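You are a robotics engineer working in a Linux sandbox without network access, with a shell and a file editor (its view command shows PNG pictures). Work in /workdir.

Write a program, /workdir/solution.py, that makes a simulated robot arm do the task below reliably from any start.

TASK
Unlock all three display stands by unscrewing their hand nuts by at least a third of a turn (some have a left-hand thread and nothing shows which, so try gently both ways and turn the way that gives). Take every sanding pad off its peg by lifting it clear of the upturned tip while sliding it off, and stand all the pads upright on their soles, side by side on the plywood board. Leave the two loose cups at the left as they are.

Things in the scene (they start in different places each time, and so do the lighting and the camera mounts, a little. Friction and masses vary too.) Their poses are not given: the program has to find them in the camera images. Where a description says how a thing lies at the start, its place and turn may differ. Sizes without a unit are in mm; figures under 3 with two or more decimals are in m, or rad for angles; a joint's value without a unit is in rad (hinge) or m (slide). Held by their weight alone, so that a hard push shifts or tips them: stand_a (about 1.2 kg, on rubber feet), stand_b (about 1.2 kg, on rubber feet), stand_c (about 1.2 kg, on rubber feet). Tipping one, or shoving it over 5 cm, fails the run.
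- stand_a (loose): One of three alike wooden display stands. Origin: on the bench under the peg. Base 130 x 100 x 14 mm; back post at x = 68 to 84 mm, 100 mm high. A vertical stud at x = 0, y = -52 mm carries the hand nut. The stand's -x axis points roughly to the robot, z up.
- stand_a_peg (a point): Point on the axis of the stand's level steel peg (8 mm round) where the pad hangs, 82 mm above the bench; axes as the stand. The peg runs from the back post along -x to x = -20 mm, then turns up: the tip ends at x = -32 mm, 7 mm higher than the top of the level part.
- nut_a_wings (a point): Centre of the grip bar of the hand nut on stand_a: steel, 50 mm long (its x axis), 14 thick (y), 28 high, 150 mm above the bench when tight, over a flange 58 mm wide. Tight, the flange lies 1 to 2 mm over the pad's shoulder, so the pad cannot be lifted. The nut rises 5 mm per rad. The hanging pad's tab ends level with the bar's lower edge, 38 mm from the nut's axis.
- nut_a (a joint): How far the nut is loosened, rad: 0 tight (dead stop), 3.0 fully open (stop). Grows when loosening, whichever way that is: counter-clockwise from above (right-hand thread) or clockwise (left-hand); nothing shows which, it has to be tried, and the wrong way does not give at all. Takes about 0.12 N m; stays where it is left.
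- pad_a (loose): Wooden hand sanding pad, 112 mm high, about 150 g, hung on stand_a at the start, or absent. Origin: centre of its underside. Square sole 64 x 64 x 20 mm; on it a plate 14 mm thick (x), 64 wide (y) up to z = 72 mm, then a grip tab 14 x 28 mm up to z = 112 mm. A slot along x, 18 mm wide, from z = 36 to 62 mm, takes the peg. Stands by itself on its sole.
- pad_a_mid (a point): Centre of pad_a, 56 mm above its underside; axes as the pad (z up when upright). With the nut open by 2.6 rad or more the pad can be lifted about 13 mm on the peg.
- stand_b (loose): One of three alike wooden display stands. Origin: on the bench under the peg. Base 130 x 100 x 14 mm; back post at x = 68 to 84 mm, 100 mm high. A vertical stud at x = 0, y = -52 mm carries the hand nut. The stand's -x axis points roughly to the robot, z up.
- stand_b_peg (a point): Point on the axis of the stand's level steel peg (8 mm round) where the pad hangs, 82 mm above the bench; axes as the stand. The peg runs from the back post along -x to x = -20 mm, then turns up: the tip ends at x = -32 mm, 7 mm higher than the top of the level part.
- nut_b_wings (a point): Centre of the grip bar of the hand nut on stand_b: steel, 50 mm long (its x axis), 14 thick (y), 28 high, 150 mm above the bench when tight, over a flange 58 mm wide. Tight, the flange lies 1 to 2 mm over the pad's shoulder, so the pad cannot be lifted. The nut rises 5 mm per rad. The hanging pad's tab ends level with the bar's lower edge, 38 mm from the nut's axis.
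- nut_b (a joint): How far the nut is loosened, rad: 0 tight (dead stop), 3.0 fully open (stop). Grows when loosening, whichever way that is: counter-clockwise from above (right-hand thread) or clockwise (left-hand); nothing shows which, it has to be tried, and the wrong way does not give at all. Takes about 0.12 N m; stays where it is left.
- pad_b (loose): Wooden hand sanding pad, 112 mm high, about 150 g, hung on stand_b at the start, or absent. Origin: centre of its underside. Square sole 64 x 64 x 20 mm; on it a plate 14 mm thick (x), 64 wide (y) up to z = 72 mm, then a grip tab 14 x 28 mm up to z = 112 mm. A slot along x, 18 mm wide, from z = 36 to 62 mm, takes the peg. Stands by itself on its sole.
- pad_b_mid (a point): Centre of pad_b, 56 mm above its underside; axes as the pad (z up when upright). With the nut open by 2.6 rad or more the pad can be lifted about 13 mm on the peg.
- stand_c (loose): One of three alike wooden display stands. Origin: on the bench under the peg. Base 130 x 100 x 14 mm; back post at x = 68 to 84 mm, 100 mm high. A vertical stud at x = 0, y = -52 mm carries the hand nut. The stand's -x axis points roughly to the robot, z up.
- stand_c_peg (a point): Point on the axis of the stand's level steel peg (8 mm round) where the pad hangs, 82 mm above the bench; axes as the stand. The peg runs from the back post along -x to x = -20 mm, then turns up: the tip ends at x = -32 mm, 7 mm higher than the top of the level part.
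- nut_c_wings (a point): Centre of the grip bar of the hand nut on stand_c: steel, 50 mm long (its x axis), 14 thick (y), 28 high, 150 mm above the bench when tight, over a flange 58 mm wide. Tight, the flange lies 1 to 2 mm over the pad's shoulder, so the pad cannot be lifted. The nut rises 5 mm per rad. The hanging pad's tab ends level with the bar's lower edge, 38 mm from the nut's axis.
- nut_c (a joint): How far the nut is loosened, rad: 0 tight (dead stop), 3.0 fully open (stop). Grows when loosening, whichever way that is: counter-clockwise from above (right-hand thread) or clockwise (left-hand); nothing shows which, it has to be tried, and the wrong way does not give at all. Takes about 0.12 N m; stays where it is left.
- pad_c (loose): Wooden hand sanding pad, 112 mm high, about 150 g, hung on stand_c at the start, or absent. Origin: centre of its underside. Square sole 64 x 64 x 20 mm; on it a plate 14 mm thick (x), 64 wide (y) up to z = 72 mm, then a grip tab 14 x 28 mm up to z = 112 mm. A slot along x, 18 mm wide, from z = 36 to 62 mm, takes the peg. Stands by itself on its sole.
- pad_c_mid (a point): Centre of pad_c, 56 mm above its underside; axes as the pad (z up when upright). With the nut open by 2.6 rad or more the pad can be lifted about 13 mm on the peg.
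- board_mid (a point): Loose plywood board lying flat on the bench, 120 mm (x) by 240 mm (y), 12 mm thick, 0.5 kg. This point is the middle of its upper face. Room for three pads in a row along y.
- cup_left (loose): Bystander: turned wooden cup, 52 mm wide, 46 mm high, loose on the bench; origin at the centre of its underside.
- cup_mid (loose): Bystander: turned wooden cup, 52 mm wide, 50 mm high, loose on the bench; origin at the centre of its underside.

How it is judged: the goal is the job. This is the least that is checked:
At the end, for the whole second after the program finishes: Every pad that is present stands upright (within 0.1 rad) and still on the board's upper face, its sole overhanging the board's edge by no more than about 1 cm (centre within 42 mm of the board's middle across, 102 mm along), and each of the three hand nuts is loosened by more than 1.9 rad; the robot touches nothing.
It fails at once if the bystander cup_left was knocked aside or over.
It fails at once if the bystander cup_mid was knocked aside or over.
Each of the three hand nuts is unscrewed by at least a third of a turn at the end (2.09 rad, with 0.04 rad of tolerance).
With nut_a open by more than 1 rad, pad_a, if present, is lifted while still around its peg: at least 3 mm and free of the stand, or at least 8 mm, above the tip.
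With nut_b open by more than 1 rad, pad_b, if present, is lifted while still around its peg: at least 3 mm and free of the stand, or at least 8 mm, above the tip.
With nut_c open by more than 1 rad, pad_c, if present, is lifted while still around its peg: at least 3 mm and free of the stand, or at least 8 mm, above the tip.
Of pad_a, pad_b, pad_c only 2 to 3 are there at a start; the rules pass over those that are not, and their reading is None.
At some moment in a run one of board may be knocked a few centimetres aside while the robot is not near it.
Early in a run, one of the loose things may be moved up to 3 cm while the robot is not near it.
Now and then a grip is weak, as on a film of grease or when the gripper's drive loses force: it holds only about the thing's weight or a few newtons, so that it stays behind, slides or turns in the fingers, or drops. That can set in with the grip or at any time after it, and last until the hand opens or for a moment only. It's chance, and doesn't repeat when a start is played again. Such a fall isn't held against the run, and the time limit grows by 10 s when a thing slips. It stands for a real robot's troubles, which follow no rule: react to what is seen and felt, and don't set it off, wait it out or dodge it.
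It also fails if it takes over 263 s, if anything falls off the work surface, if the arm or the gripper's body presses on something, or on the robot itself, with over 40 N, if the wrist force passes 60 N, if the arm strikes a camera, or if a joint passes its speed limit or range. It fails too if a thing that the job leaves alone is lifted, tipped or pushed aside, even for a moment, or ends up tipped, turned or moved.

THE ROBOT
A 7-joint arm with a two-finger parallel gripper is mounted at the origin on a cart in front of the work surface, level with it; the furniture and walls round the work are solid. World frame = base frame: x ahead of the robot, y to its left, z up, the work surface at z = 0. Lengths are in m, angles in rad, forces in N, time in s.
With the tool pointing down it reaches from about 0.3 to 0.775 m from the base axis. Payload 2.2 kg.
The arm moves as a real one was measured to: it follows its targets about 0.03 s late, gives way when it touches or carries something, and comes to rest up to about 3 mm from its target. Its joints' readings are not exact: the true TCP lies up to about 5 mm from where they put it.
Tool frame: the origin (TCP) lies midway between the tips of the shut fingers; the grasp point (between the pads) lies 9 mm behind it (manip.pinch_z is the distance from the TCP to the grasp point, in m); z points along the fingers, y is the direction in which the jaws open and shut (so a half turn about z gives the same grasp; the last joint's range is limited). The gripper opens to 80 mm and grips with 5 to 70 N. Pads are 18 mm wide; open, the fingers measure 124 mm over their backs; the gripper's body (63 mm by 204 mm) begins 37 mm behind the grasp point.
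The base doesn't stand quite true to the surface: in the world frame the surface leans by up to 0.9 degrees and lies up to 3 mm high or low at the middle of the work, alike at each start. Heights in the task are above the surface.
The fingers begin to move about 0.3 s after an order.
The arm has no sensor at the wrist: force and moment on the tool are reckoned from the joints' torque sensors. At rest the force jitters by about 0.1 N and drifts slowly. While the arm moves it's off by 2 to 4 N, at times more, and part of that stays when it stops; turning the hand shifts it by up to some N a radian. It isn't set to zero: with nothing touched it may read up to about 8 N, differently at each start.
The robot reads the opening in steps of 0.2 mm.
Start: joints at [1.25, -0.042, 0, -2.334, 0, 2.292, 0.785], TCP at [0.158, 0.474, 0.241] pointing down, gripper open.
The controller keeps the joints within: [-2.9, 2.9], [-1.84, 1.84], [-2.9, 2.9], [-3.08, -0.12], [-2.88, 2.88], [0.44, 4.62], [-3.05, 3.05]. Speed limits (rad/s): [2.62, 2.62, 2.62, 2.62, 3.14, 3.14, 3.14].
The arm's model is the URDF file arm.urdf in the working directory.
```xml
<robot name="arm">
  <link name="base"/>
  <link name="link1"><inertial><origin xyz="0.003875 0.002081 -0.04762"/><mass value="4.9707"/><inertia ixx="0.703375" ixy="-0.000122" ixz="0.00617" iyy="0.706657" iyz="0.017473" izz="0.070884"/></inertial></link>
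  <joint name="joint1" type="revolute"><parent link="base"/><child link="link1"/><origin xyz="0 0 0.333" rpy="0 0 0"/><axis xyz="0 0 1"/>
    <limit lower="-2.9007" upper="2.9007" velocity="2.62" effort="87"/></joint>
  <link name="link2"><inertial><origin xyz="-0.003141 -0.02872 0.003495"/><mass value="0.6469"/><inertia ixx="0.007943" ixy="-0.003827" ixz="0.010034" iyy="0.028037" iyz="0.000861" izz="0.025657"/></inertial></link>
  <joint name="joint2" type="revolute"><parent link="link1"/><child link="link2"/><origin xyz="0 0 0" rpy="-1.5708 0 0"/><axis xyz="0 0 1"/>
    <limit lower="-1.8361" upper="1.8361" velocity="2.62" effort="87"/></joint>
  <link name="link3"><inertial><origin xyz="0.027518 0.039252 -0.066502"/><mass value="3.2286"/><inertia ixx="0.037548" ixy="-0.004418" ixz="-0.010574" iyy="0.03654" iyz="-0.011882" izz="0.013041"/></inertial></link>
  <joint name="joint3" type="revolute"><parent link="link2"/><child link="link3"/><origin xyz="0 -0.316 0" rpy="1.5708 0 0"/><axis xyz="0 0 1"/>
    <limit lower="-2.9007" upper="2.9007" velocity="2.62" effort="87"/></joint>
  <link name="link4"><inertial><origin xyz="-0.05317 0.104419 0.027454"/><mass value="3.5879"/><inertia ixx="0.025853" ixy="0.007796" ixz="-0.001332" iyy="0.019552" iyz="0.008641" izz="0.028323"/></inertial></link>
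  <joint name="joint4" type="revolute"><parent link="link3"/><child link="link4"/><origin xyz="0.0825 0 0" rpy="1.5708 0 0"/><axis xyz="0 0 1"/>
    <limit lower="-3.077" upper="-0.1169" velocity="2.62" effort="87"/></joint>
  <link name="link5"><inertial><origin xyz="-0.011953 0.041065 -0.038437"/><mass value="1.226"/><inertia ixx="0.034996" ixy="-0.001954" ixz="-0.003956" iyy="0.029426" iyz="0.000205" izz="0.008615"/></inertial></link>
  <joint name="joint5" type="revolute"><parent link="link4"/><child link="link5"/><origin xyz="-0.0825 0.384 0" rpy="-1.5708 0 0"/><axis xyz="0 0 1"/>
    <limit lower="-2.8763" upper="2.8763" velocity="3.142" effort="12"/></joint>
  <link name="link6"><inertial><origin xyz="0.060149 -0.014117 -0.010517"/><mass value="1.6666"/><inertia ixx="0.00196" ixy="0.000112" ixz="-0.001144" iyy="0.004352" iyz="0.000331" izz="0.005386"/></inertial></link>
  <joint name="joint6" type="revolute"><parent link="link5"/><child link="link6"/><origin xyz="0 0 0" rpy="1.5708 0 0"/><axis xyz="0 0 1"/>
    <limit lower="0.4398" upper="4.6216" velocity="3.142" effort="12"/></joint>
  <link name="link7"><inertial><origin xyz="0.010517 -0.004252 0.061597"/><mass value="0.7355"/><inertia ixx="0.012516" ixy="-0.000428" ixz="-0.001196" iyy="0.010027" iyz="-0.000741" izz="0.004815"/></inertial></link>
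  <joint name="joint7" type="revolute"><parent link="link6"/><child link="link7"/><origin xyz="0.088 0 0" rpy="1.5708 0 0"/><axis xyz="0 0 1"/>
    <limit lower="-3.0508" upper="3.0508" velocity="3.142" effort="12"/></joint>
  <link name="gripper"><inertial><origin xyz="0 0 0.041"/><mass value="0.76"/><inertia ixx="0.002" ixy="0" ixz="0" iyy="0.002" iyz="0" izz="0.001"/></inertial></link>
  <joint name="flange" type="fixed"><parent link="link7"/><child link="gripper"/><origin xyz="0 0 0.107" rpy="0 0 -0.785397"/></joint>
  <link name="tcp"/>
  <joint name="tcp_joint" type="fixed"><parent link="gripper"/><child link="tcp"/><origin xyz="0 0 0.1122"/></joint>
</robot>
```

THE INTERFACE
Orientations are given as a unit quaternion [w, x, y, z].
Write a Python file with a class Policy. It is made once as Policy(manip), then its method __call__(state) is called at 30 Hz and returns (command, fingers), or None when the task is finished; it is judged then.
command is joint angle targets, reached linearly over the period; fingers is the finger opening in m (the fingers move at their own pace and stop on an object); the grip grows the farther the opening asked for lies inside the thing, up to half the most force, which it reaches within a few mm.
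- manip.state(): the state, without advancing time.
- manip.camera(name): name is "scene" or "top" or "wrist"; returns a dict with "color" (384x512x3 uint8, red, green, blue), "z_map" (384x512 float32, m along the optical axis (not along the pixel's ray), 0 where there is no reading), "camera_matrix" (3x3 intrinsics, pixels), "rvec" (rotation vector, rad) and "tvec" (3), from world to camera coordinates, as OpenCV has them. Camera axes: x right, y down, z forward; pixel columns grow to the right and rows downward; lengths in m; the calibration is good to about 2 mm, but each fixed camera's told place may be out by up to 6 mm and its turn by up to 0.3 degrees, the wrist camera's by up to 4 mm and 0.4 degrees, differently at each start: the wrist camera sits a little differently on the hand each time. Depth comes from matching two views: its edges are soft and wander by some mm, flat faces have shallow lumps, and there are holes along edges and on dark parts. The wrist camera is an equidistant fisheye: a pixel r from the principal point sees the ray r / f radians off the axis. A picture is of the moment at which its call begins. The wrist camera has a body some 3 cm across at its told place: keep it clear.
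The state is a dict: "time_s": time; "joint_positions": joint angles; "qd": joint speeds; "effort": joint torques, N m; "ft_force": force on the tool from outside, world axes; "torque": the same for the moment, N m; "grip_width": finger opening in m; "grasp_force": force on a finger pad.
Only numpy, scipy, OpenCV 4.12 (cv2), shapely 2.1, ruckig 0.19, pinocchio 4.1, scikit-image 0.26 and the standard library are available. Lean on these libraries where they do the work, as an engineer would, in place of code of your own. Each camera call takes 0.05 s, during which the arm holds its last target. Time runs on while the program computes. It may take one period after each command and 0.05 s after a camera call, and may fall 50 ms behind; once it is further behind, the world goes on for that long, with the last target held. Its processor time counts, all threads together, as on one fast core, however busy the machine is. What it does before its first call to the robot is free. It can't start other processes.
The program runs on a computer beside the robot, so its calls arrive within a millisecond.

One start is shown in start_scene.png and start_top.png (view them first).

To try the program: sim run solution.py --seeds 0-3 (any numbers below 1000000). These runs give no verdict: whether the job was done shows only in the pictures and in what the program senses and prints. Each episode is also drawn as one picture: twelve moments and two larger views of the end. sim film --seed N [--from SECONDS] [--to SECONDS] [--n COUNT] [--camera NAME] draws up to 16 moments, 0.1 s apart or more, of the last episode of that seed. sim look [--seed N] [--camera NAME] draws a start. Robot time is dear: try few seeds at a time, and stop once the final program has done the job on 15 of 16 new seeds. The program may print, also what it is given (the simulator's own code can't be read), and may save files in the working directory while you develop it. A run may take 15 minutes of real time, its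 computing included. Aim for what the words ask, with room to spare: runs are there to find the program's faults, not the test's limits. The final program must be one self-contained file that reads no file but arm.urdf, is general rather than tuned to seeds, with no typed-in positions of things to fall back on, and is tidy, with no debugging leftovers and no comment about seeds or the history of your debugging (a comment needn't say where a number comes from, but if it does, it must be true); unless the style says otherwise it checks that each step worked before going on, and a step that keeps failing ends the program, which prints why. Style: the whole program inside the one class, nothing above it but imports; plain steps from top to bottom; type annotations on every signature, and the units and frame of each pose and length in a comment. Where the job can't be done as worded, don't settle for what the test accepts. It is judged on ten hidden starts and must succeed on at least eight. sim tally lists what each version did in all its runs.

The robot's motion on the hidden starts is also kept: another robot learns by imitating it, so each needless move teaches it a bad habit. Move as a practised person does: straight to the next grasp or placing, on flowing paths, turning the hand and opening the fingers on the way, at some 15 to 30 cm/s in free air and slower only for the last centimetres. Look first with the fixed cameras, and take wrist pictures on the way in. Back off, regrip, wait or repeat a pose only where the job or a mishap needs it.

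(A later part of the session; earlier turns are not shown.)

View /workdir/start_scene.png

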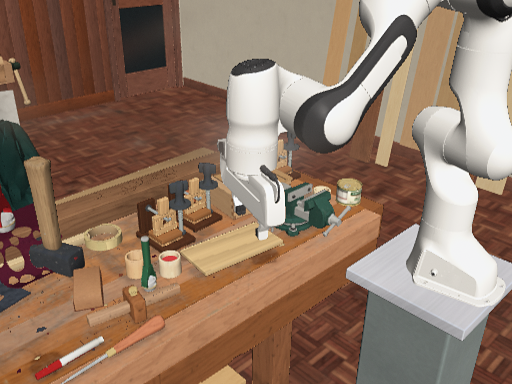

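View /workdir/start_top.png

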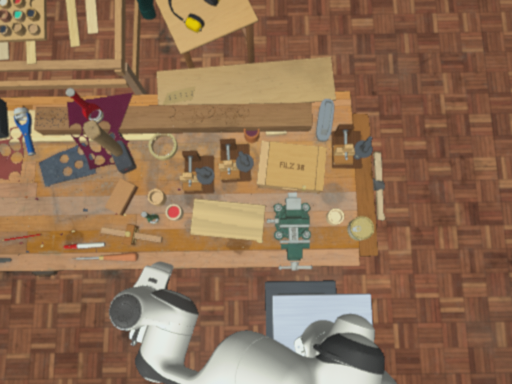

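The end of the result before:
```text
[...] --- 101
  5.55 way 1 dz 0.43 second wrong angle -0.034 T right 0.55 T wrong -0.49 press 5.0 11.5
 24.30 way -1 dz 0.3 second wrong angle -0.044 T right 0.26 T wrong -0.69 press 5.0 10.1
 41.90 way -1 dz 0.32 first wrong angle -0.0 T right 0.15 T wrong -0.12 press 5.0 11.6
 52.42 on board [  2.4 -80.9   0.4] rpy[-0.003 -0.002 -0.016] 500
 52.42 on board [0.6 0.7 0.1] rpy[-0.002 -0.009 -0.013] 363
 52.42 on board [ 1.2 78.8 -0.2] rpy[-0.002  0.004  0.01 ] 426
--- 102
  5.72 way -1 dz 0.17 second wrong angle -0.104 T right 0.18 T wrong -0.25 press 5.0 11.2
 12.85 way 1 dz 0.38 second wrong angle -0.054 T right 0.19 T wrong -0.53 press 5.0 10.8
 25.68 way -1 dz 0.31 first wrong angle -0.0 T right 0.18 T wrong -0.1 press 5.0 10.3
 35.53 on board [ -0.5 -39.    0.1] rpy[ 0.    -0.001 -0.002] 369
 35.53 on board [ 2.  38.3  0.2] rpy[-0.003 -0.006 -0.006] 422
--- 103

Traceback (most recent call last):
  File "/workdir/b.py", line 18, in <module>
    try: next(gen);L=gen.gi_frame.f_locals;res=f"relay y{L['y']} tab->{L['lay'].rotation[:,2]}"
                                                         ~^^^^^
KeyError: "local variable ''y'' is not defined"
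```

```bash
cd /workdir; sed -i "s/y{L\['y'\]}//" b.py; python3 - <<'E'
from u import *
log,pics,txt=pickle.load(open('d/r103.pkl','rb'))
pickle.dump(dict(state=pics[0][1],wrist=pics[0][2],top=pics[1][2],top2=pics[2][2]),open('d/s18.pkl','wb'))
c=pics[1][2];sl=np.s_[70:330,60:400]
cv2.imwrite('a.png',cv2.resize(np.hstack([c['color'][sl][...,::-1],hcol(cloud(c)[...,2])[sl]]),None,fx=2.8,fy=2.8,interpolation=cv2.INTER_NEAREST))
s=open('solution.py').read().replace("        nuts = spots[","        print(scores,spots);nuts = spots[");open('tmp_s.py','w').write(s)
E
sed -i 's/range(18)/[18]/' c.py; python3 c.py; python3 lg.py 102 | head -14
```

View /workdir/a.png

```text
[np.int64(358), np.int64(376), np.int64(390), np.int64(0), np.int64(0)] [[ 0.5525  0.3725]
 [ 0.5475  0.2475]
 [ 0.5925 -0.1225]
 [ 0.6075  0.6625]
 [ 0.0525  0.0425]]
18 a stand's back post is not in view
  0.00 board top [358.3 307.6  11.8] rpy[ 0.   -0.    0.12]
  0.00 shift [-0.9159 -0.7496  3.6222]
  0.00 stand [539.6 -98.    0. ] rpy[ 0.     0.    -0.153] [ 0.5317 -0.1494  0.164 ] 0.07 False
  0.00 stand [550.  285.6   0. ] rpy[ 0.    -0.     0.168] [0.5587 0.2344 0.164 ] 1.18 True
  0.00 stand [549.9 425.9   0. ] rpy[ 0.    -0.     0.027] [0.5513 0.3739 0.164 ] -0.27 True
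  0.00 cpu 0.219 unscrew/move/follow
  3.10 nut [ 532.5536 -147.2804  161.8736] 0.308
  3.10 opening 0.0 seen 0.0 nut [ 532.5536 -147.2804  161.8736]
  5.72 way -1 dz 0.17 second wrong angle -0.104 T right 0.18 T wrong -0.25 press 5.0 11.2
  7.58 turn -2.5 min pull -0.38 tool err (0.9-0.2j)
  8.02 opening 2.5 seen 2.39 nut [ 531.7531 -147.6857  173.8467]
 10.40 nut [550.994  242.241  163.5087] 1.394
 10.40 opening 0.0 seen 0.0 nut [550.994  242.241  163.5087]
 12.85 way 1 dz 0.38 second wrong angle -0.054 T right 0.19 T wrong -0.53 press 5.0 10.8
```

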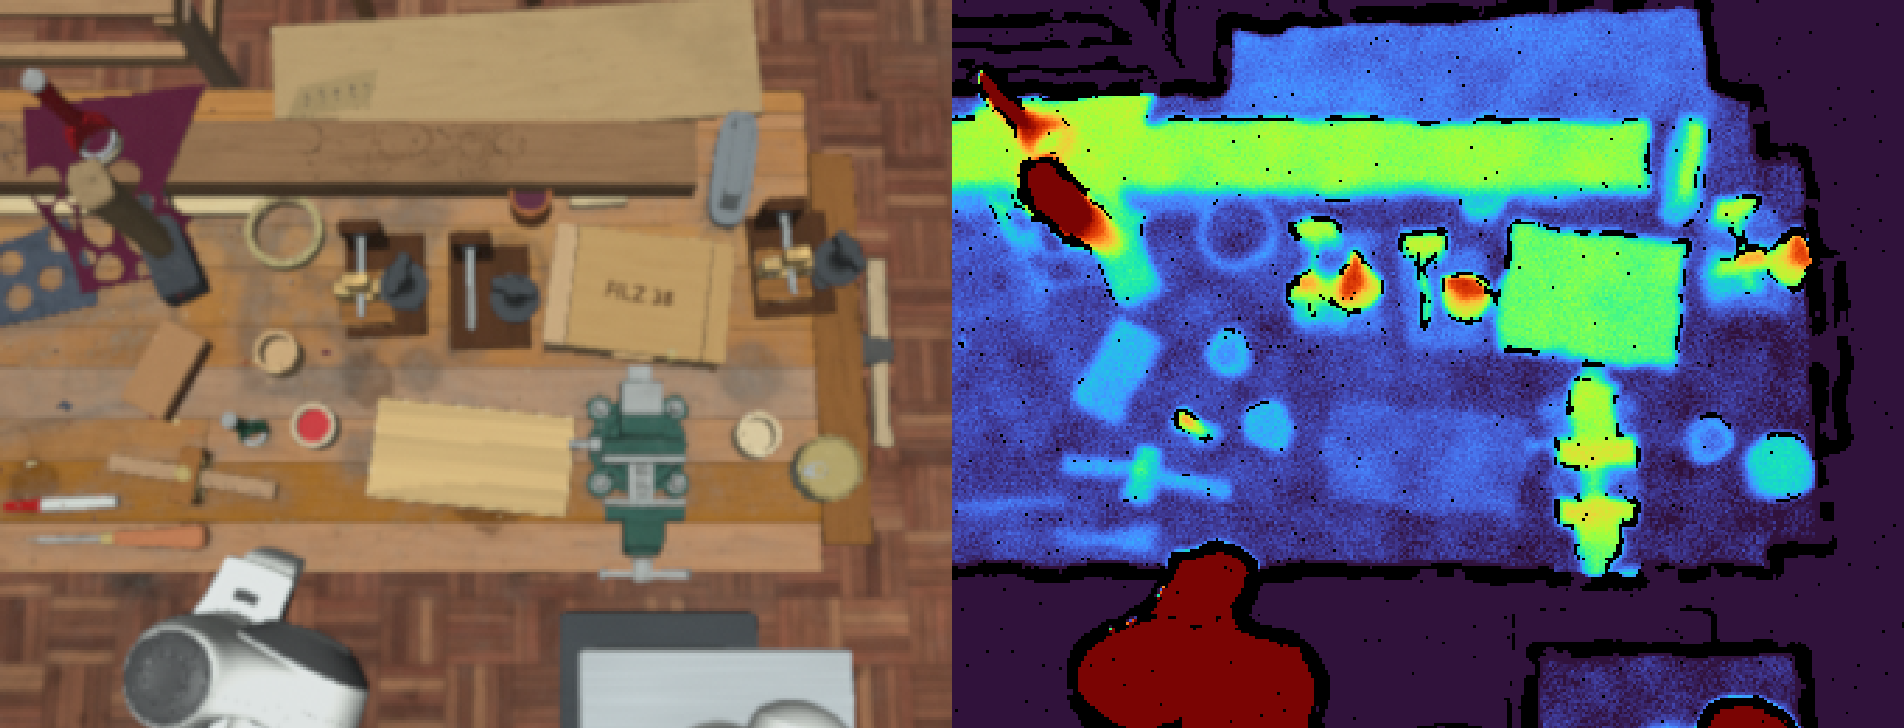

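```bash
cd /workdir; sim run probe.py --seeds 19-42 > o.txt; i=19; for f in $(grep -o 'd/start_[0-9]*.pkl' o.txt); do mv $f d/s$i.pkl; i=$((i+1)); done
python3 - <<'E'
from ed import *
rep('''cloud: np.ndarray) -> pin.SE3:
        """Pose of the stand whose nut is at world x, y, on a bench at world z; its post gives the heading."""
        tops = self._within(cloud[np.abs(cloud[:, 2] - bench - 0.1) < 0.007], nut, 0.125)''','''cloud: np.ndarray, blur: float) -> pin.SE3:
        """Pose of the stand whose nut is at world x, y, on a bench at world z.

        The heading comes from the points within blur (m) of the height of the back post's top.
        """
        tops = self._within(cloud[np.abs(cloud[:, 2] - bench - 0.1) < blur], nut, 0.125)''')
rep("0.0, tall)","0.0, raised, blur=0.022)");rep("self._stand_pose(stand.nut[:2], bench, cloud)","self._stand_pose(stand.nut[:2], bench, cloud, blur=0.007)")
s=open('solution.py').read().replace("            self.stands.append(","            print('tab',tab.sum(),'bar',len(self._within(bars, spot, 0.03)),'|',end=' ');self.stands.append(").replace("        nuts = spots[","        print(sorted(map(int,scores))[-4:-2],end=' ');nuts = spots[").replace("        if len(post) <","        print('post',len(post),end=' ')\n        if len(post) <").replace("        if scores.max() < 0.2","        print('B',scores.max().round(2),end=' ')\n        if scores.max() < 0.2");open('tmp_s.py','w').write(s)
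s=open('c.py').read().replace('[18]','range(43)');i=s.index("    print(i,round");open('c.py','w').write(s[:i]+"    print(i,(p.camera_shift*1000).round(1),p.board.translation[:2].round(2),np.round([p._yaw(s.pose) for s in p.stands],2))\n")
E
python3 c.py
```

```text
B 0.52 [0, 420] post 116 tab 82 bar 112 | post 102 tab 72 bar 125 | post 88 tab 89 bar 131 | 0 [-3.6  1.5 -1.9] [0.4 0.3] [-0.26 -0.1   0.02]
B 0.62 [0, 360] post 90 tab 71 bar 134 | post 91 tab 0 bar 115 | post 119 tab 89 bar 119 | 1 [-3.5 -2.6 -0.9] [0.37 0.31] [-0.35 -0.04  0.07]
B 0.59 [0, 359] post 112 tab 65 bar 83 | post 115 tab 71 bar 114 | post 105 tab 96 bar 139 | 2 [-5.3  0.5  0.4] [0.32 0.35] [ 0.21 -0.08 -0.08]
B 0.63 [0, 355] post 146 tab 0 bar 114 | post 84 tab 81 bar 123 | post 108 tab 88 bar 142 | 3 [-1.6  0.5 -1.8] [0.36 0.3 ] [-0.17 -0.01  0.1 ]
B 0.57 [0, 342] post 104 tab 0 bar 85 | post 100 tab 71 bar 126 | post 104 tab 71 bar 127 | 4 [-1.6  0.3  3. ] [0.36 0.29] [-0.15 -0.09 -0.04]
B 0.49 [0, 358] post 89 tab 92 bar 81 | post 80 tab 0 bar 120 | post 108 tab 73 bar 139 | 5 [-0.   1.2  2.2] [0.33 0.35] [-0.04 -0.05 -0.06]
B 0.63 [0, 354] post 107 tab 83 bar 82 | post 96 tab 0 bar 122 | post 119 tab 97 bar 119 | 6 [-2.2  1.5 -2.6] [0.4 0.3] [0.07 0.01 0.04]
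B 0.71 [0, 364] post 105 tab 56 bar 111 | post 99 tab 69 bar 115 | post 117 tab 0 bar 142 | 7 [-2.3 -1.1 -0.6] [0.39 0.3 ] [-0.32 -0.12  0.02]
B 0.61 [0, 370] post 112 tab 80 bar 121 | post 90 tab 59 bar 93 | post 109 tab 81 bar 121 | 8 [-3.2 -1.4 -0.8] [0.32 0.36] [-0.02 -0.08 -0.11]
B 0.71 [0, 332] post 108 tab 56 bar 91 | post 83 tab 0 bar 111 | post 113 tab 94 bar 102 | 9 [-2.1  1.9 -1.3] [0.36 0.31] [-0.06  0.07 -0.  ]
B 0.52 [0, 316] post 116 tab 72 bar 99 | post 113 tab 70 bar 95 | post 101 tab 0 bar 89 | 10 [-4.5 -2.3  1.7] [0.4 0.3] [0.09 0.1  0.02]
B 0.57 [0, 406] post 128 tab 70 bar 129 | post 104 tab 80 bar 123 | post 87 tab 76 bar 132 | 11 [-5.3  1.   0.9] [0.33 0.3 ] [-0.07 -0.09 -0.09]
B 0.63 [0, 374] post 108 tab 63 bar 83 | post 93 tab 114 bar 176 | post 114 tab 100 bar 114 | 12 [-0.4  0.  -2.8] [0.4  0.31] [-0.11  0.03  0.06]
B 0.67 [0, 375] post 137 tab 75 bar 129 | post 102 tab 90 bar 114 | post 129 tab 86 bar 144 | 13 [-2.   2.1 -2.1] [0.35 0.31] [-0.01  0.01 -0.05]
B 0.58 [0, 426] post 104 tab 79 bar 116 | post 90 tab 63 bar 130 | post 123 tab 66 bar 134 | 14 [-3.5  1.2 -1.3] [0.36 0.28] [-0.25 -0.11  0.2 ]
B 0.54 [0, 338] post 107 tab 65 bar 113 | post 100 tab 81 bar 107 | post 139 tab 93 bar 137 | 15 [-1.2 -3.2 -2.5] [0.4  0.31] [-0.02 -0.04 -0.13]
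B 0.55 [0, 366] post 85 tab 90 bar 139 | post 112 tab 0 bar 126 | post 93 tab 81 bar 116 | 16 [-4.1 -0.5 -2.2] [0.32 0.29] [-0.27  0.02  0.08]
B 0.68 [0, 376] post 130 tab 70 bar 131 | post 83 tab 66 bar 146 | post 113 tab 0 bar 128 | 17 [ 0.5 -0.5 -2.6] [0.33 0.32] [-0.13 -0.09  0.01]
B 0.6 [0, 358] post 111 tab 67 bar 86 | post 128 tab 0 bar 125 | post 102 tab 72 bar 125 | 18 [-3.4  1.9 -0.2] [0.38 0.3 ] [0.08 0.03 0.01]
B 0.62 [0, 276] post 115 tab 0 bar 73 | post 111 tab 75 bar 114 | post 95 tab 64 bar 79 | 19 [-3.4 -2.  -0.2] [0.4  0.31] [-0.19  0.04 -0.11]
B 0.59 [0, 365] post 122 tab 72 bar 86 | post 93 tab 0 bar 101 | post 116 tab 71 bar 93 | 20 [-1.8  0.4 -1.4] [0.4  0.29] [-0.15  0.1   0.11]
B 0.64 [0, 327] post 97 tab 0 bar 98 | post 91 tab 74 bar 133 | post 146 tab 69 bar 97 | 21 [-0.9  0.1 -0.8] [0.36 0.3 ] [0.03 0.06 0.12]
B 0.61 [0, 355] post 111 tab 67 bar 124 | post 76 tab 72 bar 140 | post 106 tab 78 bar 94 | 22 [-3.8  0.6  1.2] [0.36 0.3 ] [-0.04  0.07 -0.12]
B 0.62 [0, 337] post 124 tab 58 bar 88 | post 99 tab 80 bar 83 | post 123 tab 46 bar 82 | 23 [-2.7  0.4 -3.3] [0.33 0.31] [-0.05 -0.04 -0.12]
B 0.58 [0, 350] post 137 tab 0 bar 123 | post 101 tab 63 bar 97 | post 114 tab 64 bar 140 | 24 [ 0.8 -3.   1.5] [0.36 0.31] [ 0.03  0.02 -0.01]
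B 0.62 [0, 344] post 129 tab 72 bar 110 | post 93 tab 63 bar 105 | post 136 tab 76 bar 103 | 25 [-3.9 -2.1 -0.5] [0.39 0.3 ] [-0.23  0.11  0.08]
B 0.64 [0, 333] post 100 tab 70 bar 101 | post 74 tab 70 bar 160 | post 127 tab 79 bar 103 | 26 [-5.3 -0.5 -1. ] [0.4  0.28] [-0.25 -0.06 -0.11]
B 0.43 [0, 327] post 99 tab 0 bar 103 | post 84 tab 61 bar 97 | post 124 tab 98 bar 96 | 27 [-2.1  2.4  1.3] [0.33 0.29] [-0.48 -0.09  0.22]
B 0.63 [0, 363] post 126 tab 70 bar 112 | post 98 tab 0 bar 107 | post 102 tab 92 bar 96 | 28 [-1.1 -1.8  2. ] [0.32 0.33] [ 0.05 -0.05  0.16]
B 0.62 [0, 365] post 108 tab 64 bar 93 | post 105 tab 0 bar 117 | post 101 tab 74 bar 109 | 29 [-4.   0.4 -2.3] [0.34 0.32] [-0.16 -0.02 -0.27]
B 0.61 [0, 352] post 83 tab 94 bar 91 | post 102 tab 73 bar 111 | post 124 tab 78 bar 113 | 30 [-4.6  0.5  1.3] [0.31 0.36] [-0.06  0.12  0.07]
B 0.61 [0, 350] post 83 tab 54 bar 97 | post 96 tab 106 bar 103 | post 107 tab 67 bar 113 | 31 [-0.   2.7 -0.2] [0.34 0.31] [-0.03 -0.03  0.  ]
B 0.6 [0, 359] post 110 tab 87 bar 104 | post 106 tab 69 bar 122 | post 96 tab 79 bar 153 | 32 [-1.6 -0.1 -1.8] [0.35 0.32] [ 0.15 -0.02  0.03]
B 0.6 [0, 316] post 131 tab 98 bar 139 | post 80 tab 67 bar 99 | post 130 tab 75 bar 107 | 33 [1.6 0.4 0.6] [0.38 0.31] [-0.29 -0.12 -0.  ]
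B 0.61 [0, 351] post 130 tab 78 bar 96 | post 106 tab 77 bar 114 | post 125 tab 0 bar 116 | 34 [-4.3 -1.8 -1. ] [0.39 0.3 ] [-0.1  -0.01 -0.01]
B 0.59 [0, 351] post 116 tab 54 bar 102 | post 91 tab 61 bar 113 | post 101 tab 0 bar 109 | 35 [-4.6  1.   2.3] [0.33 0.32] [-0.06 -0.06  0.01]
B 0.56 [0, 305] post 85 tab 0 bar 98 | post 90 tab 70 bar 132 | post 105 tab 96 bar 83 | 36 [-2.2  1.9  1.9] [0.34 0.3 ] [ 0.19  0.08 -0.03]
B 0.64 [0, 379] post 122 tab 52 bar 114 | post 101 tab 86 bar 128 | post 96 tab 78 bar 117 | 37 [-3.8 -0.8  2.6] [0.36 0.3 ] [-0.05 -0.07 -0.21]
B 0.58 [0, 390] post 111 tab 77 bar 97 | post 125 tab 75 bar 120 | post 99 tab 0 bar 158 | 38 [-4.4  0.9 -1. ] [0.39 0.3 ] [-0.02  0.01 -0.12]
B 0.61 [0, 374] post 131 tab 64 bar 116 | post 81 tab 0 bar 137 | post 80 tab 45 bar 112 | 39 [-1.   1.9  0.6] [0.39 0.29] [-0.02 -0.01 -0.25]
B 0.63 [0, 343] post 118 tab 72 bar 88 | post 93 tab 73 bar 112 | post 99 tab 80 bar 113 | 40 [-3.2 -2.3  3.2] [0.32 0.31] [-0.34 -0.05 -0.07]
B 0.64 [0, 295] post 108 tab 0 bar 79 | post 98 tab 93 bar 140 | post 98 tab 91 bar 118 | 41 [ 0.2  0.  -2.5] [0.32 0.38] [-0.1   0.02  0.4 ]
B 0.67 [0, 340] post 90 tab 0 bar 96 | post 72 tab 82 bar 140 | post 118 tab 58 bar 115 | 42 [-2.7 -1.5 -0.5] [0.38 0.31] [-0.34 -0.   -0.05]
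```

```bash
cd /workdir && cat solution.py
```

```bash
cd /workdir && time sim run solution.py --seeds 200-203
```

```text
from collections import deque
from contextlib import suppress
from itertools import product
from operator import itemgetter
from types import SimpleNamespace
from typing import Any, Generator, Sequence

import cv2
import numpy as np
import pinocchio as pin
import ruckig
import shapely
from scipy import ndimage
from scipy.optimize import least_squares
from scipy.spatial import cKDTree
from skimage.feature import peak_local_max


class Policy:
    """Unscrews three hand nuts, unhooks the sanding pads and stands them on the board.

    Units are m, rad, N and s throughout. Poses (pin.SE3) and points (N x 3) are in the world
    frame unless a comment names another; a height is measured from the bench. The pad, stand and
    board frames are those of the task. Steps that take time are generators which yield one
    command per period.
    """

    PERIOD = 1 / 30  # s
    TRIES = 6  # of one step, before the program gives up
    SPEED = 0.28  # m/s, TCP in free air
    SPIN = 2.0  # rad/s, hand in free air
    WRIST_RANGE = 3.0  # rad, usable range of the last joint to either side
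    OPEN = 0.042  # m, finger opening around a bar or a tab
    LOOK_Z = 0.215  # m, world z of the TCP for pictures of a stand; clears an open nut
    BAR_TOP = 0.164  # m, height of a tight nut's top
    NUT_LEAD = 0.005  # m of rise per rad
    FIRM = 15.0  # N on a finger pad; a grip below this has gone weak
    HANG_Z = 0.024  # m, height of a hanging pad's sole
    TAB_GRASP = 0.101  # m, pad frame z of the grasp point
    PITCH = 0.079  # m between neighbouring pads, board frame y

    # Shapes are rows of boxes: centre x, y, z and half sizes x, y, z, in m.
    PAD = np.array([  # pad frame: sole, plate, tab
        [0, 0, 0.010, 0.032, 0.032, 0.010],
        [0, 0, 0.046, 0.007, 0.032, 0.026],
        [0, 0, 0.092, 0.007, 0.014, 0.020]])
    PAD_ROOM = np.array([[0, 0, 0.100, 0.032, 0.032, 0.100]])  # pad frame: all above the sole
    STAND = np.array([  # stand frame: base, post, peg, stud, room of the nut
        [0.025, -0.016, 0.007, 0.065, 0.050, 0.007],
        [0.076, 0, 0.050, 0.008, 0.025, 0.050],
        [0.017, 0, 0.085, 0.051, 0.004, 0.007],
        [0, -0.052, 0.050, 0.008, 0.008, 0.050],
        [0, -0.052, 0.138, 0.027, 0.027, 0.041]])
    HAND = np.array([  # tool frame: open fingers, body, wrist, camera
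        [0, 0.031, -0.023, 0.009, 0.010, 0.023],
        [0, -0.031, -0.023, 0.009, 0.010, 0.023],
        [0, 0, -0.086, 0.032, 0.102, 0.040],
        [0, 0, -0.206, 0.050, 0.050, 0.080],
        [0.074, -0.004, -0.092, 0.018, 0.020, 0.018]])

    class Mishap(Exception):
        """A step went wrong in a way that another try may mend."""

    def __init__(self, manip: Any) -> None:
        self.model = pin.buildModelFromUrdf("arm.urdf")
        self.data = self.model.createData()
        self.tcp_frame = self.model.getFrameId("tcp")
        self.manip = manip
        self.state = manip.state()
        self.joints = np.array(self.state["joint_positions"])  # rad, last command
        self.goal = self._coordinates(self._tool())  # hand coordinates where the strokes end
        self.strokes = []  # straight moves under way; they add up
        self.fingers = 0.08  # m, opening asked for
        self.camera_shift = np.zeros(3)  # m, tool frame: error of the wrist camera's points
        self.free_torque = 0.0  # N m about world z, as read just before the last grip
        self.free_sag = np.zeros(3)  # m, world axes, likewise
        self.held = None  # pose of the gripped pad, tool frame
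        self.board = None  # pose of the middle of the board's upper face
        # Of each stand: pose, nut (middle of the bar's top), bar (its world yaw), opened (rad), has_pad.
        self.stands = []
        self.placed = []  # poses of the pads on the board, board frame
        self.clutter = np.empty((0, 3))  # points on the things that the job leaves alone
        self.job = self._run()

    def __call__(self, state: dict) -> tuple[np.ndarray, float] | None:
        self.state = state
        try:
            return next(self.job, None)
        except (RuntimeError, self.Mishap) as reason:
            print(f"Giving up: {reason}.")
            return None

    # ---------------------------------------------------------------- the job

    def _run(self) -> Generator:
        self._calibrate_wrist_camera()
        self._survey()
        self.fingers = self.OPEN

        # Empty stands are unlocked on the way out. The pads follow from right to left, so
        # that none has to pass those that already stand on the board.
        order = [stand for stand in reversed(self.stands) if not stand.has_pad]
        order += [stand for stand in self.stands if stand.has_pad]
        count = sum(stand.has_pad for stand in order)
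        for stand in order:
            yield from self._unscrew(stand)
            if stand.has_pad:
                yield from self._deliver(stand, self._next_place(count), stand.pose.translation)
        yield from self._check_row()
        print(f"Done: three nuts open, {count} pads upright on the board.")

    def _back_off(self, reason: Exception) -> Generator:
        """After a mishap: stops, stops pressing, lets go and gets clear."""
        print(f"Trying again at {self.state['time_s']:.1f} s: {reason}.")
        self.held = None
        yield from self._stop(8)
        self._start_stroke(self.goal + np.r_[self._sag(), 0, 0, 0])
        yield from self._release()
        yield from self._withdraw()

    # ---------------------------------------------------------------- the nuts

    def _unscrew(self, stand: SimpleNamespace) -> Generator:
        """Opens a nut, taking a new grip if the wrist runs out of range or the bar slips."""
        aim, enough = (2.8, 2.45) if stand.has_pad else (2.5, 2.3)  # rad
        tight = None  # m, world z of the tight nut's top
        way = 0  # +1 loosens counter-clockwise from above, -1 clockwise
        for _ in range(self.TRIES):
            try:
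                yield from self._move(self._bar_grasp(stand, self.LOOK_Z), blend=0.008)
                self._see_nut(stand, self._cloud("wrist"))
                tight = tight or stand.nut[2]
                self._check_opening(stand, stand.nut[2] - tight, 0.12)
                if stand.opened >= enough + 0.1:
                    return
                yield from self._grasp(self._bar_grasp(stand, stand.nut[2] - 0.020, keep_side=True))
                start = self.goal.copy()  # hand coordinates
                if stand.opened < 0.3:
                    way = yield from self._find_way(-way)
                yield from self._turn(start, way, aim - stand.opened)
                stand.opened += way * (self.goal[3] - start[3])
                stand.nut[:2], stand.bar = (start[:2] + self.goal[:2]) / 2, self.goal[3]
                yield from self._release()
                stand.nut[2] = np.median(self._bar_face(stand, self._cloud("wrist"))[:, 2])
                self._check_opening(stand, stand.nut[2] - tight, 0.27)
                yield from self._rise(self.LOOK_Z, blend=0.032)
                if stand.opened >= enough:
                    return
            except self.Mishap as reason:
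                stand.bar = self._setpoint()[3]
                yield from self._back_off(reason)
        raise RuntimeError("a nut does not come loose")

    def _check_opening(self, stand: SimpleNamespace, rise: float, tolerance: float) -> None:
        """Goes by the nut's rise (m) as seen if that belies the hand's turn by a tolerance (rad)."""
        if abs(rise / self.NUT_LEAD - stand.opened) > tolerance:
            stand.opened = max(rise / self.NUT_LEAD, 0.0)

    def _bar_grasp(self, stand: SimpleNamespace, z: float, keep_side: bool = False) -> pin.SE3:
        """Tool pose on the nut's axis at world z, jaws across the bar, wrist near mid-range."""
        middle = np.arctan2(stand.nut[1], stand.nut[0]) + np.pi / 4
        near = self.goal[3] if keep_side else middle
        yaw = near + self._wrap(stand.bar - near, np.pi)
        return pin.SE3(pin.rpy.rpyToMatrix(np.pi, 0, yaw), np.r_[stand.nut[:2], z])

    def _find_way(self, first: int) -> Generator[Any, None, int]:
        """Tries the gripped nut gently both ways; returns the one that gives, still turning.

        Unless first names a way, the one that leaves the wrist more range is tried first.
        """
        # Bearing down steadies the stand, but it can still skid at little more than the nut's
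        # own moment. The sure sign of a nut that gives is that it lifts the hand.
        with suppress(self.Mishap):
            yield from self._shift([0, 0, -0.005], speed=0.06, blend=0.0006, push=14.0)
        first = first or (1 if self.joints[6] > 0 else -1)

        # A try ends after its angle (rad) or when the moment against it passes its limit (N m).
        for way, angle, moment in ((first, 0.1, 0.45), (-first, 0.13, 0.9), (first, 0.13, 0.9)):
            end = self.goal[3] + way * angle  # rad, hand yaw
            self._start_stroke(self.goal + [0, 0, 0, way * (angle + 0.04), 0, 0], spin=0.3)
            levels = []  # m, world z of the TCP
            while way * (end - self._setpoint()[3]) > 0:
                yield self._tick()
                levels.append(self._tool().translation[2])
                if -way * (self.state["torque"][2] - self.free_torque) > moment:
                    break
            else:
                if np.mean(levels[-2:]) - np.mean(levels[2:5]) > 0.00008:
                    return way
            yield from self._stop(0)
        raise self.Mishap("the nut gives neither way")

    def _turn(self, start: np.ndarray, way: int, angle: float) -> Generator:
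        """Screws the gripped nut up by an angle from the hand coordinates start, or to the wrist's limit."""
        wrist = self.joints[6] + self._setpoint()[3] - start[3]  # rad, last joint at start
        angle = min(angle, self.WRIST_RANGE + way * wrist)
        self._start_stroke(np.r_[start[:3], self.goal[3:]], speed=0.05)
        self._start_stroke(start + angle * np.array([0, 0, self.NUT_LEAD, way, 0, 0]), spin=1.7)
        while self.strokes:
            yield self._tick()
            pull = self._sag() - self.free_sag  # m, world axes
            self.goal[:2] += 0.1 * pull[:2]  # the hand gives way towards the nut's true axis
            if pull[2] < -0.0014 or self.state["grip_width"] > 0.017:
                yield from self._stop(3)
                raise self.Mishap("the nut does not follow the hand")

    # ---------------------------------------------------------------- the pads

    def _next_place(self, count: int) -> float:
        """Board frame y (m) for the next of count pads; the row closes up if it began late."""
        if not self.placed:
            return -(count - 1) / 2 * self.PITCH
        last = self.placed[-1].translation[1]
        return last + np.clip((0.087 - last) / (count - len(self.placed)), 0.069, self.PITCH)

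    def _deliver(self, stand: SimpleNamespace | None, along: float, near: np.ndarray) -> Generator:
        """Brings a pad from its stand, or from near a point, to board frame y = along."""
        for _ in range(self.TRIES):
            try:
                if stand is not None and stand.has_pad:
                    obstacles = yield from self._unhook(stand)
                else:
                    pad, cloud = yield from self._search(near)
                    if self._in_place(pad, along):
                        self.placed.append(self.board.inverse() * pad)
                        return
                    obstacles = self._obstacles(cloud, pad, None)
                    grip = self._choose_grip(pad, self._standing_grips(pad), obstacles, along)
                    if grip is None:
                        near = yield from self._lay_on_board(pad, obstacles, along)
                        continue
                    yield from self._pick_up(pad, grip)
                    self._see_held_pad(self._cloud("wrist"))
                yield from self._carry(self._place_for_held(along, obstacles), obstacles)
                yield from self._set_down(along, obstacles)
                return
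            except self.Mishap as reason:
                near = self._tool().translation
                yield from self._back_off(reason)
        raise RuntimeError("a pad could not be brought to the board")

    def _unhook(self, stand: SimpleNamespace) -> Generator[Any, None, np.ndarray]:
        """Lifts a pad and slides it off its peg; returns the obstacle points around."""
        # Jaws along the peg; the hand leans a little away from the nut, camera on that side.
        grip = self._pinch(np.pi / 2, 0.1, [0, 0.003, self.TAB_GRASP])  # pad frame
        above = stand.pose * self._pose([0, 0, self.HANG_Z]) * grip * self._pose([0, 0, -0.08])
        yield from self._move(above, blend=0.005)
        cloud = self._cloud("wrist")
        pad = self._see_hanging_pad(stand, cloud)
        yield from self._grasp(pad * grip)
        self.held = self._tool().inverse() * pad
        if not self._see_board(cloud):
            self._see_board(self._cloud("top"))

        # The slot clears the peg's tip from 7 mm of lift on; the flange ends the travel.
        lift = min(0.0135, self.NUT_LEAD * stand.opened)  # m
        x = stand.pose.actInv(pad.translation)[0]  # m, stand frame
        yield from self._shift([0, 0, lift], speed=0.06, blend=0)
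        closer = self._cloud("wrist")
        self._see_held_pad(closer)
        lifted = (self._tool() * self.held).translation[2] - pad.translation[2]  # m
        if lifted < 0.008 or self.state["grasp_force"] < self.FIRM:
            yield from self._shift([0, 0, -max(lifted, 0)], speed=0.06, blend=0.003)
            raise self.Mishap("the grip does not lift the pad firmly")
        if lifted < lift - 0.0025:
            yield from self._shift([0, 0, lift - lifted - 0.001], speed=0.06, blend=0.002)

        # At stand frame x = -0.049 m the plate is past the tip.
        yield from self._shift(stand.pose.rotation @ [-0.049 - x, 0, 0], 0.1, blend=0.045, push=8.0)
        self._see_board(closer)
        obstacles = self._obstacles(cloud, pad, stand)
        for command in self._follow(blend=0.03, push=8.0):  # so far the peg still catches the pad
            yield command
            if self.state["grasp_force"] < self.FIRM:
                yield from self._stop(1)
                raise self.Mishap("the grip has gone weak")
        yield from self._follow(blend=0.014, push=8.0)
        yield from self._leave_stand(stand, obstacles)
        stand.has_pad = False
        return obstacles

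    def _leave_stand(self, stand: SimpleNamespace, obstacles: np.ndarray) -> Generator:
        """Draws the held pad's sole out from under the peg.

        If something stands close in front, the pad swerves or tips its sole up to climb over it.
        """
        here = self._pose_at(self.goal) * self.held
        obstacles = self._within(obstacles, here.translation, 0.12)
< truncated lines 289-752 >
...d: pin.SE3, own: SimpleNamespace | None) -> np.ndarray:
        """Points on all that stands on the bench, but for a pad and the stand it hangs on."""
        seen = self._thin(cloud[cloud[:, 2] > 0.027][::2], 0.005)
        seen = seen[self._distances(self.PAD, pad, seen) > 0.01]
        if own is not None:
            seen = seen[self._distances(np.vstack([self.STAND, self.PAD_ROOM]), own.pose, seen) > 0.008]
        return np.vstack([self.clutter, seen, self._known_points(own)])

    def _known_shapes(self, own: SimpleNamespace | None) -> list[tuple[np.ndarray, pin.SE3]]:
        """Shapes and poses of the placed pads and of the stands other than own."""
        shapes = [(self.PAD, self.board * pose) for pose in self.placed]
        for stand in self.stands:
            if stand is not own:
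                shapes.append((self.STAND, stand.pose))
                if stand.has_pad:
                    shapes.append((self.PAD, stand.pose * self._pose([0, 0, self.HANG_Z])))
        return shapes

    def _known_points(self, own: SimpleNamespace | None) -> np.ndarray:
        """Points on the placed pads and on the stands other than own."""
        return np.vstack([self._samples(boxes, pose) for boxes, pose in self._known_shapes(own)])

    def _fit(self, boxes: np.ndarray, pose: pin.SE3, cloud: np.ndarray, free: Sequence[int],
             margins: Sequence[float] = (0.008, 0.004)) -> tuple[pin.SE3, int]:
        """Fits a shape to the points near it; returns its pose and how many of them lie on it.

        free names the parts of the twist (x, y, z, turns about them; shape frame) that may vary.
        Each round of the fit takes the points within the next margin (m).
        """
        basis = np.eye(6)[:, list(free)]

        def residuals(twist: np.ndarray) -> np.ndarray:
            return self._distances(boxes, pose * pin.exp6(basis @ twist), points)

        cloud = self._thin(self._within(cloud, pose.translation, 0.13), 0.003)
        for margin in margins:
            points = cloud[self._distances(boxes, pose, cloud) < margin]
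            points = points[::1 + len(points) // 600]
            if len(points) < 20:
                return pose, 0
            result = least_squares(residuals, np.zeros(len(free)), loss="cauchy", f_scale=margin / 4,
                                   x_scale=margin * np.repeat([0.5, 12], 3) @ basis, max_nfev=15, ftol=1e-3)
            pose = pose * pin.exp6(basis @ result.x)
        return pose, int(np.sum(np.abs(result.fun) < 0.002))

    # ---------------------------------------------------------------- geometry

    def _distances(self, boxes: np.ndarray, pose: pin.SE3, points: np.ndarray) -> np.ndarray:
        """Distance (m) of each point from a shape at a pose, negative inside."""
        local = np.ascontiguousarray(self._apply(pose.inverse(), points).T)
        beyond = np.abs(local - boxes[:, :3, None]) - boxes[:, 3:, None]
        outside = np.linalg.norm(np.maximum(beyond, 0), axis=1)
        return (outside + np.minimum(beyond.max(axis=1), 0)).min(axis=0)

    def _clearance(self, boxes: np.ndarray, pose: pin.SE3, points: np.ndarray) -> float:
        """Least distance (m) between a shape and some points, up to 0.03."""
        shape = self._samples(boxes, pose)
        close = np.all((points > shape.min(axis=0) - 0.03) & (points < shape.max(axis=0) + 0.03), axis=1)
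        return self._distances(boxes, pose, points[close]).min(initial=0.03)

    def _hand_room(self, tool: pin.SE3, obstacles: np.ndarray, floor: float) -> float:
        """Least distance (m) of the hand from some points and from a floor at world z."""
        lowest = self._samples(self.HAND, tool)[:, 2].min()
        return min(self._clearance(self.HAND, tool, obstacles), lowest - floor)

    def _samples(self, boxes: np.ndarray, pose: pin.SE3) -> np.ndarray:
        """A grid of points on the upper and lower faces of a shape at a pose."""
        grid = np.mgrid[-1:1:7j, -1:1:7j, -1:1:2j].reshape(3, -1).T
        return self._apply(pose, (boxes[:, None, :3] + boxes[:, None, 3:] * grid).reshape(-1, 3))

    def _outline(self, face: np.ndarray) -> tuple[np.ndarray, float]:
        """Centre (world x, y) and heading of the long axis of a level patch of points."""
        origin = face[:, :2].mean(axis=0)
        moments = cv2.moments(cv2.convexHull(np.float32(1000 * (face[:, :2] - origin))))  # mm
        centre = origin + np.array([moments["m10"], moments["m01"]]) / max(moments["m00"], 1) / 1000
        return centre, np.arctan2(2 * moments["mu11"], moments["mu20"] - moments["mu02"]) / 2

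    @staticmethod
    def _count(points: np.ndarray, corner: np.ndarray, cell: float, size: int) -> np.ndarray:
        """Points per cell (m wide) of a square grid; rows run along world x from the corner."""
        row, column = np.floor((points[:, :2] - corner) / cell).astype(int).T
        inside = (row >= 0) & (row < size) & (column >= 0) & (column < size)
        counts = np.bincount((row * size + column)[inside], minlength=size * size)
        return counts.reshape(size, size).astype(np.float32)

    @staticmethod
    def _thin(points: np.ndarray, cell: float) -> np.ndarray:
        """One point for each cube of side cell (m)."""
        keys = np.floor(points / cell).astype(int) @ [1 << 24, 1 << 12, 1]
        return points[np.unique(keys, return_index=True)[1]]

    @staticmethod
    def _within(points: np.ndarray, centre: np.ndarray, radius: float) -> np.ndarray:
        """The points within radius (m) of the vertical through centre."""
        return points[(points[:, 0] - centre[0]) ** 2 + (points[:, 1] - centre[1]) ** 2 < radius ** 2]

    @staticmethod
    def _apply(pose: pin.SE3, points: np.ndarray) -> np.ndarray:
        """Points (m) given in a pose's own frame, in the frame the pose is given in."""
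        return points @ pose.rotation.T + pose.translation

    @staticmethod
    def _pose(position: Sequence[float], yaw: float = 0.0) -> pin.SE3:
        """An upright pose from a position (m) and a yaw (rad), in the caller's frame."""
        return pin.SE3(pin.rpy.rpyToMatrix(0, 0, float(yaw)), np.array(position, dtype=float))

    @staticmethod
    def _yaw(pose: pin.SE3) -> float:
        """Heading (rad) of a pose's x axis."""
        return np.arctan2(pose.rotation[1, 0], pose.rotation[0, 0])

    @staticmethod
    def _wrap(angle: float, period: float) -> float:
        """The angle (rad) brought to within half a period of zero."""
        return (angle + period / 2) % period - period / 2

    # ---------------------------------------------------------------- moving

    def _grasp(self, target: pin.SE3, speed: float = 0.15) -> Generator:
        """Comes in along the fingers to a tool pose and grips."""
        yield from self._line_up(target * self._pose([0, 0, -0.035]))
        yield from self._move(target, speed, blend=0.08 * speed, push=15.0)
        self.fingers = 0.0
        yield from self._follow()
        widths = []
        while len(widths) < 45:
            if not widths or self.state["grip_width"] > 0.03:
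                self.free_torque, self.free_sag = self.state["torque"][2], self._sag()
            yield self._tick()
            widths.append(self.state["grip_width"])
            if len(widths) > 3 and widths[-1] < self.OPEN - 0.004 and widths[-4] - widths[-1] < 0.0005:
                break

    def _release(self) -> Generator:
        """Opens the fingers and waits until they have let go."""
        self.fingers = self.OPEN
        free = min(self.state["grip_width"] + 0.008, self.OPEN - 0.002)  # m
        for _ in range(60):
            if self.state["grip_width"] > free:
                return
            yield self._tick()
        raise RuntimeError("the fingers do not open")

    def _line_up(self, before: pin.SE3) -> Generator:
        """Passes through a tool pose if the hand is not already coming in straight behind it."""
        miss = before.inverse() * self._pose_at(self.goal)  # tool frame
        if np.hypot(*miss.translation[:2]) > 0.014 or np.linalg.norm(pin.log3(miss.rotation)) > 0.3:
            yield from self._move(before, blend=0.012)

    def _withdraw(self) -> Generator:
        """Takes the open hand up and away from a pad; a leaning hand backs off it first."""
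        tool = self._pose_at(self.goal)
        if tool.rotation[2, 2] > -0.9:
            yield from self._move(tool * self._pose([0, 0, -0.035]), speed=0.15, blend=0.01)
        yield from self._rise(self.LOOK_Z, blend=0.035)

    def _rise(self, z: float, blend: float) -> Generator:
        """Raises the TCP to at least world z."""
        yield from self._shift(np.array([0, 0, max(z - self.goal[2], 0)]), self.SPEED, blend)

    def _shift(self, offset: Sequence[float], speed: float, blend: float, push: float = 25.0) -> Generator:
        """Moves the hand by an offset (m, world axes)."""
        self._start_stroke(self.goal + np.r_[offset, 0, 0, 0], speed)
        yield from self._follow(blend, push)

    def _move(self, target: pin.SE3, speed: float = SPEED, blend: float = 0.0,
              push: float = 25.0) -> Generator:
        """Moves the tool to a pose."""
        self._start_stroke(self._coordinates(target), speed)
        yield from self._follow(blend, push)

    def _follow(self, blend: float = 0.0, push: float = 25.0) -> Generator:
        """Runs until blend (m) is left, so that the next stroke overlaps and rounds the corner.

        A change of the force on the tool by more than push (N) in half a second is a mishap.
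        """
        forces = deque([self.state["ft_force"]], maxlen=15)  # N, world axes; the reading drifts
        while self.strokes and np.linalg.norm(
                (self.goal - self._setpoint()) * np.repeat([1, 0.08], 3)) >= blend:
            yield self._tick()
            if self.held is not None and self.state["grip_width"] < 0.008:
                raise self.Mishap("the pad slipped out of the fingers")
            forces.append(self.state["ft_force"])
            if np.linalg.norm(forces[-1] - forces[0]) > push:
                yield from self._stop(0)
                raise self.Mishap("the hand met resistance")

    def _stop(self, periods: int) -> Generator:
        """Slows down along the path over some periods and drops the rest of it."""
        for pace in np.linspace(1, 0, periods + 2)[1:-1]:
            if self.strokes:
                yield self._tick(pace)
        self.goal, self.strokes = self._setpoint(), []

    def _start_stroke(self, goal: np.ndarray, speed: float = SPEED, spin: float = SPIN) -> None:
        """Adds a straight, jerk-limited stroke to new hand coordinates to those under way."""
        change = goal - self.goal
        length, angle = max(np.linalg.norm(change[:3]), 1e-4), max(np.linalg.norm(change[3:]), 1e-3)
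        request = ruckig.InputParameter(1)
        request.current_position, request.target_position = [0.0], [1.0]
        request.max_velocity = [min(speed / length, spin / angle)]
        request.max_acceleration = [min(0.9 / length, 6.0 / angle)]
        request.min_acceleration = [-min(3.0 * speed / length, 6.0 / angle)]
        request.max_jerk = [min(6.0 / length, 40.0 / angle)]
        profile = ruckig.Trajectory(1)
        ruckig.Ruckig(1).calculate(request, profile)
        self.strokes.append(SimpleNamespace(change=change, profile=profile, time=0.0))
        self.goal = goal

    def _setpoint(self) -> np.ndarray:
        """Hand coordinates for the present moment."""
        return self.goal - sum(stroke.change * (1 - stroke.profile.at_time(stroke.time)[0][0])
                               for stroke in self.strokes)

    def _tick(self, pace: float = 1.0) -> tuple[np.ndarray, float]:
        """The command for the next period; the strokes slow down if a joint nears its speed limit."""
        for stroke in self.strokes:
            stroke.time += pace * self.PERIOD
        step = self._solve(self._pose_at(self._setpoint()), self.joints, 3)[0] - self.joints
        share = 1 / max(1, *np.abs(step) / (0.7 * self.PERIOD * self.model.velocityLimit))
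        for stroke in self.strokes:
            stroke.time -= (1 - share) * pace * self.PERIOD
        self.strokes = [stroke for stroke in self.strokes if stroke.time < stroke.profile.duration]
        self.joints = self.joints + share * step
        return self.joints, self.fingers

    def _coordinates(self, tool: pin.SE3) -> np.ndarray:
        """Hand coordinates: world x, y, z, then yaw, pitch and roll from pointing down.

        Of the equal yaws this takes the one within the last joint's range.
        """
        roll, pitch, yaw = pin.rpy.matrixToRpy(tool.rotation @ np.diag([1.0, -1.0, -1.0]))
        middle = np.arctan2(tool.translation[1], tool.translation[0]) + np.pi / 4
        return np.r_[tool.translation, middle + self._wrap(yaw - middle, 2 * np.pi), pitch, roll]

    @staticmethod
    def _pose_at(coordinates: np.ndarray) -> pin.SE3:
        """The tool pose at some hand coordinates."""
        yaw, pitch, roll = coordinates[3:]
        return pin.SE3(pin.rpy.rpyToMatrix(np.pi + roll, pitch, yaw), coordinates[:3].copy())

    def _tool(self) -> pin.SE3:
        """The tool pose by the joints' readings."""
        pin.framesForwardKinematics(self.model, self.data, np.array(self.state["joint_positions"]))
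        return self.data.oMf[self.tcp_frame].copy()

    def _eye(self) -> np.ndarray:
        """The wrist camera's position."""
        return self._apply(self._tool(), self.HAND[-1, :3] - self.camera_shift)

    def _sag(self) -> np.ndarray:
        """How far the TCP is from its setpoint (m, world axes)."""
        return self._tool().translation - self._setpoint()[:3]

    def _reachable(self, tool: pin.SE3) -> bool:
        joints = self.joints
        for coordinates in np.linspace(self.goal, self._coordinates(tool), 9)[1:]:
            joints = self._solve(self._pose_at(coordinates), joints, 4)[0]
        return self._solve(tool, joints, 12)[1] < 0.001

    def _solve(self, tool: pin.SE3, joints: np.ndarray, steps: int) -> tuple[np.ndarray, float]:
        """Joint angles for a tool pose, elbow kept up, and the size of the error left."""
        for _ in range(steps):
            jacobian = pin.computeFrameJacobian(
                self.model, self.data, joints, self.tcp_frame, pin.LOCAL_WORLD_ALIGNED)
            now = pin.updateFramePlacement(self.model, self.data, self.tcp_frame)
            error = np.r_[tool.translation - now.translation, pin.log3(tool.rotation @ now.rotation.T)]
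            elbow = np.array([0, 0, -0.2 * joints[2], 0, 0, 0, 0])
            step = elbow + jacobian.T @ np.linalg.solve(
                jacobian @ jacobian.T + 1e-5 * np.eye(6), error - jacobian @ elbow)
            joints = np.clip(joints + step, self.model.lowerPositionLimit + 0.03,
                             self.model.upperPositionLimit - 0.03)
        return joints, float(np.linalg.norm(error))
```

```text
seed 200: ran (53.06 s, 0.07 s of it while the program computed)
  peaks (forces smoothed over 0.04 s; joint_speed as a share of its limit): {'wrist_N': 11.8, 'joint_speed': 0.64}
  printed:
    Done: three nuts open, 3 pads upright on the board.
seed 201: ran (41.3 s, 0.08 s of it while the program computed)
  peaks (forces smoothed over 0.04 s; joint_speed as a share of its limit): {'wrist_N': 12.06, 'joint_speed': 0.72}
  printed:
    Done: three nuts open, 2 pads upright on the board.
seed 202: ran (45.53 s, 0.1 s of it while the program computed)
  peaks (forces smoothed over 0.04 s; joint_speed as a share of its limit): {'wrist_N': 11.08, 'joint_speed': 0.72}
  printed:
    Done: three nuts open, 2 pads upright on the board.
seed 203: ran (51.68 s, 0.09 s of it while the program computed)
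  peaks (forces smoothed over 0.04 s; joint_speed as a share of its limit): {'wrist_N': 14.03, 'joint_speed': 0.71}
  printed:
    Done: three nuts open, 3 pads upright on the board.
seed 200 drawn, picture: /workdir/pics/film_82_200.png
seed 201 drawn, picture: /workdir/pics/film_82_201.png
seed 202 drawn, picture: /workdir/pics/film_82_202.png
seed 203 drawn, picture: /workdir/pics/film_82_203.png
4 run

real	1m13.941s
user	0m0.027s
sys	0m0.014s
```

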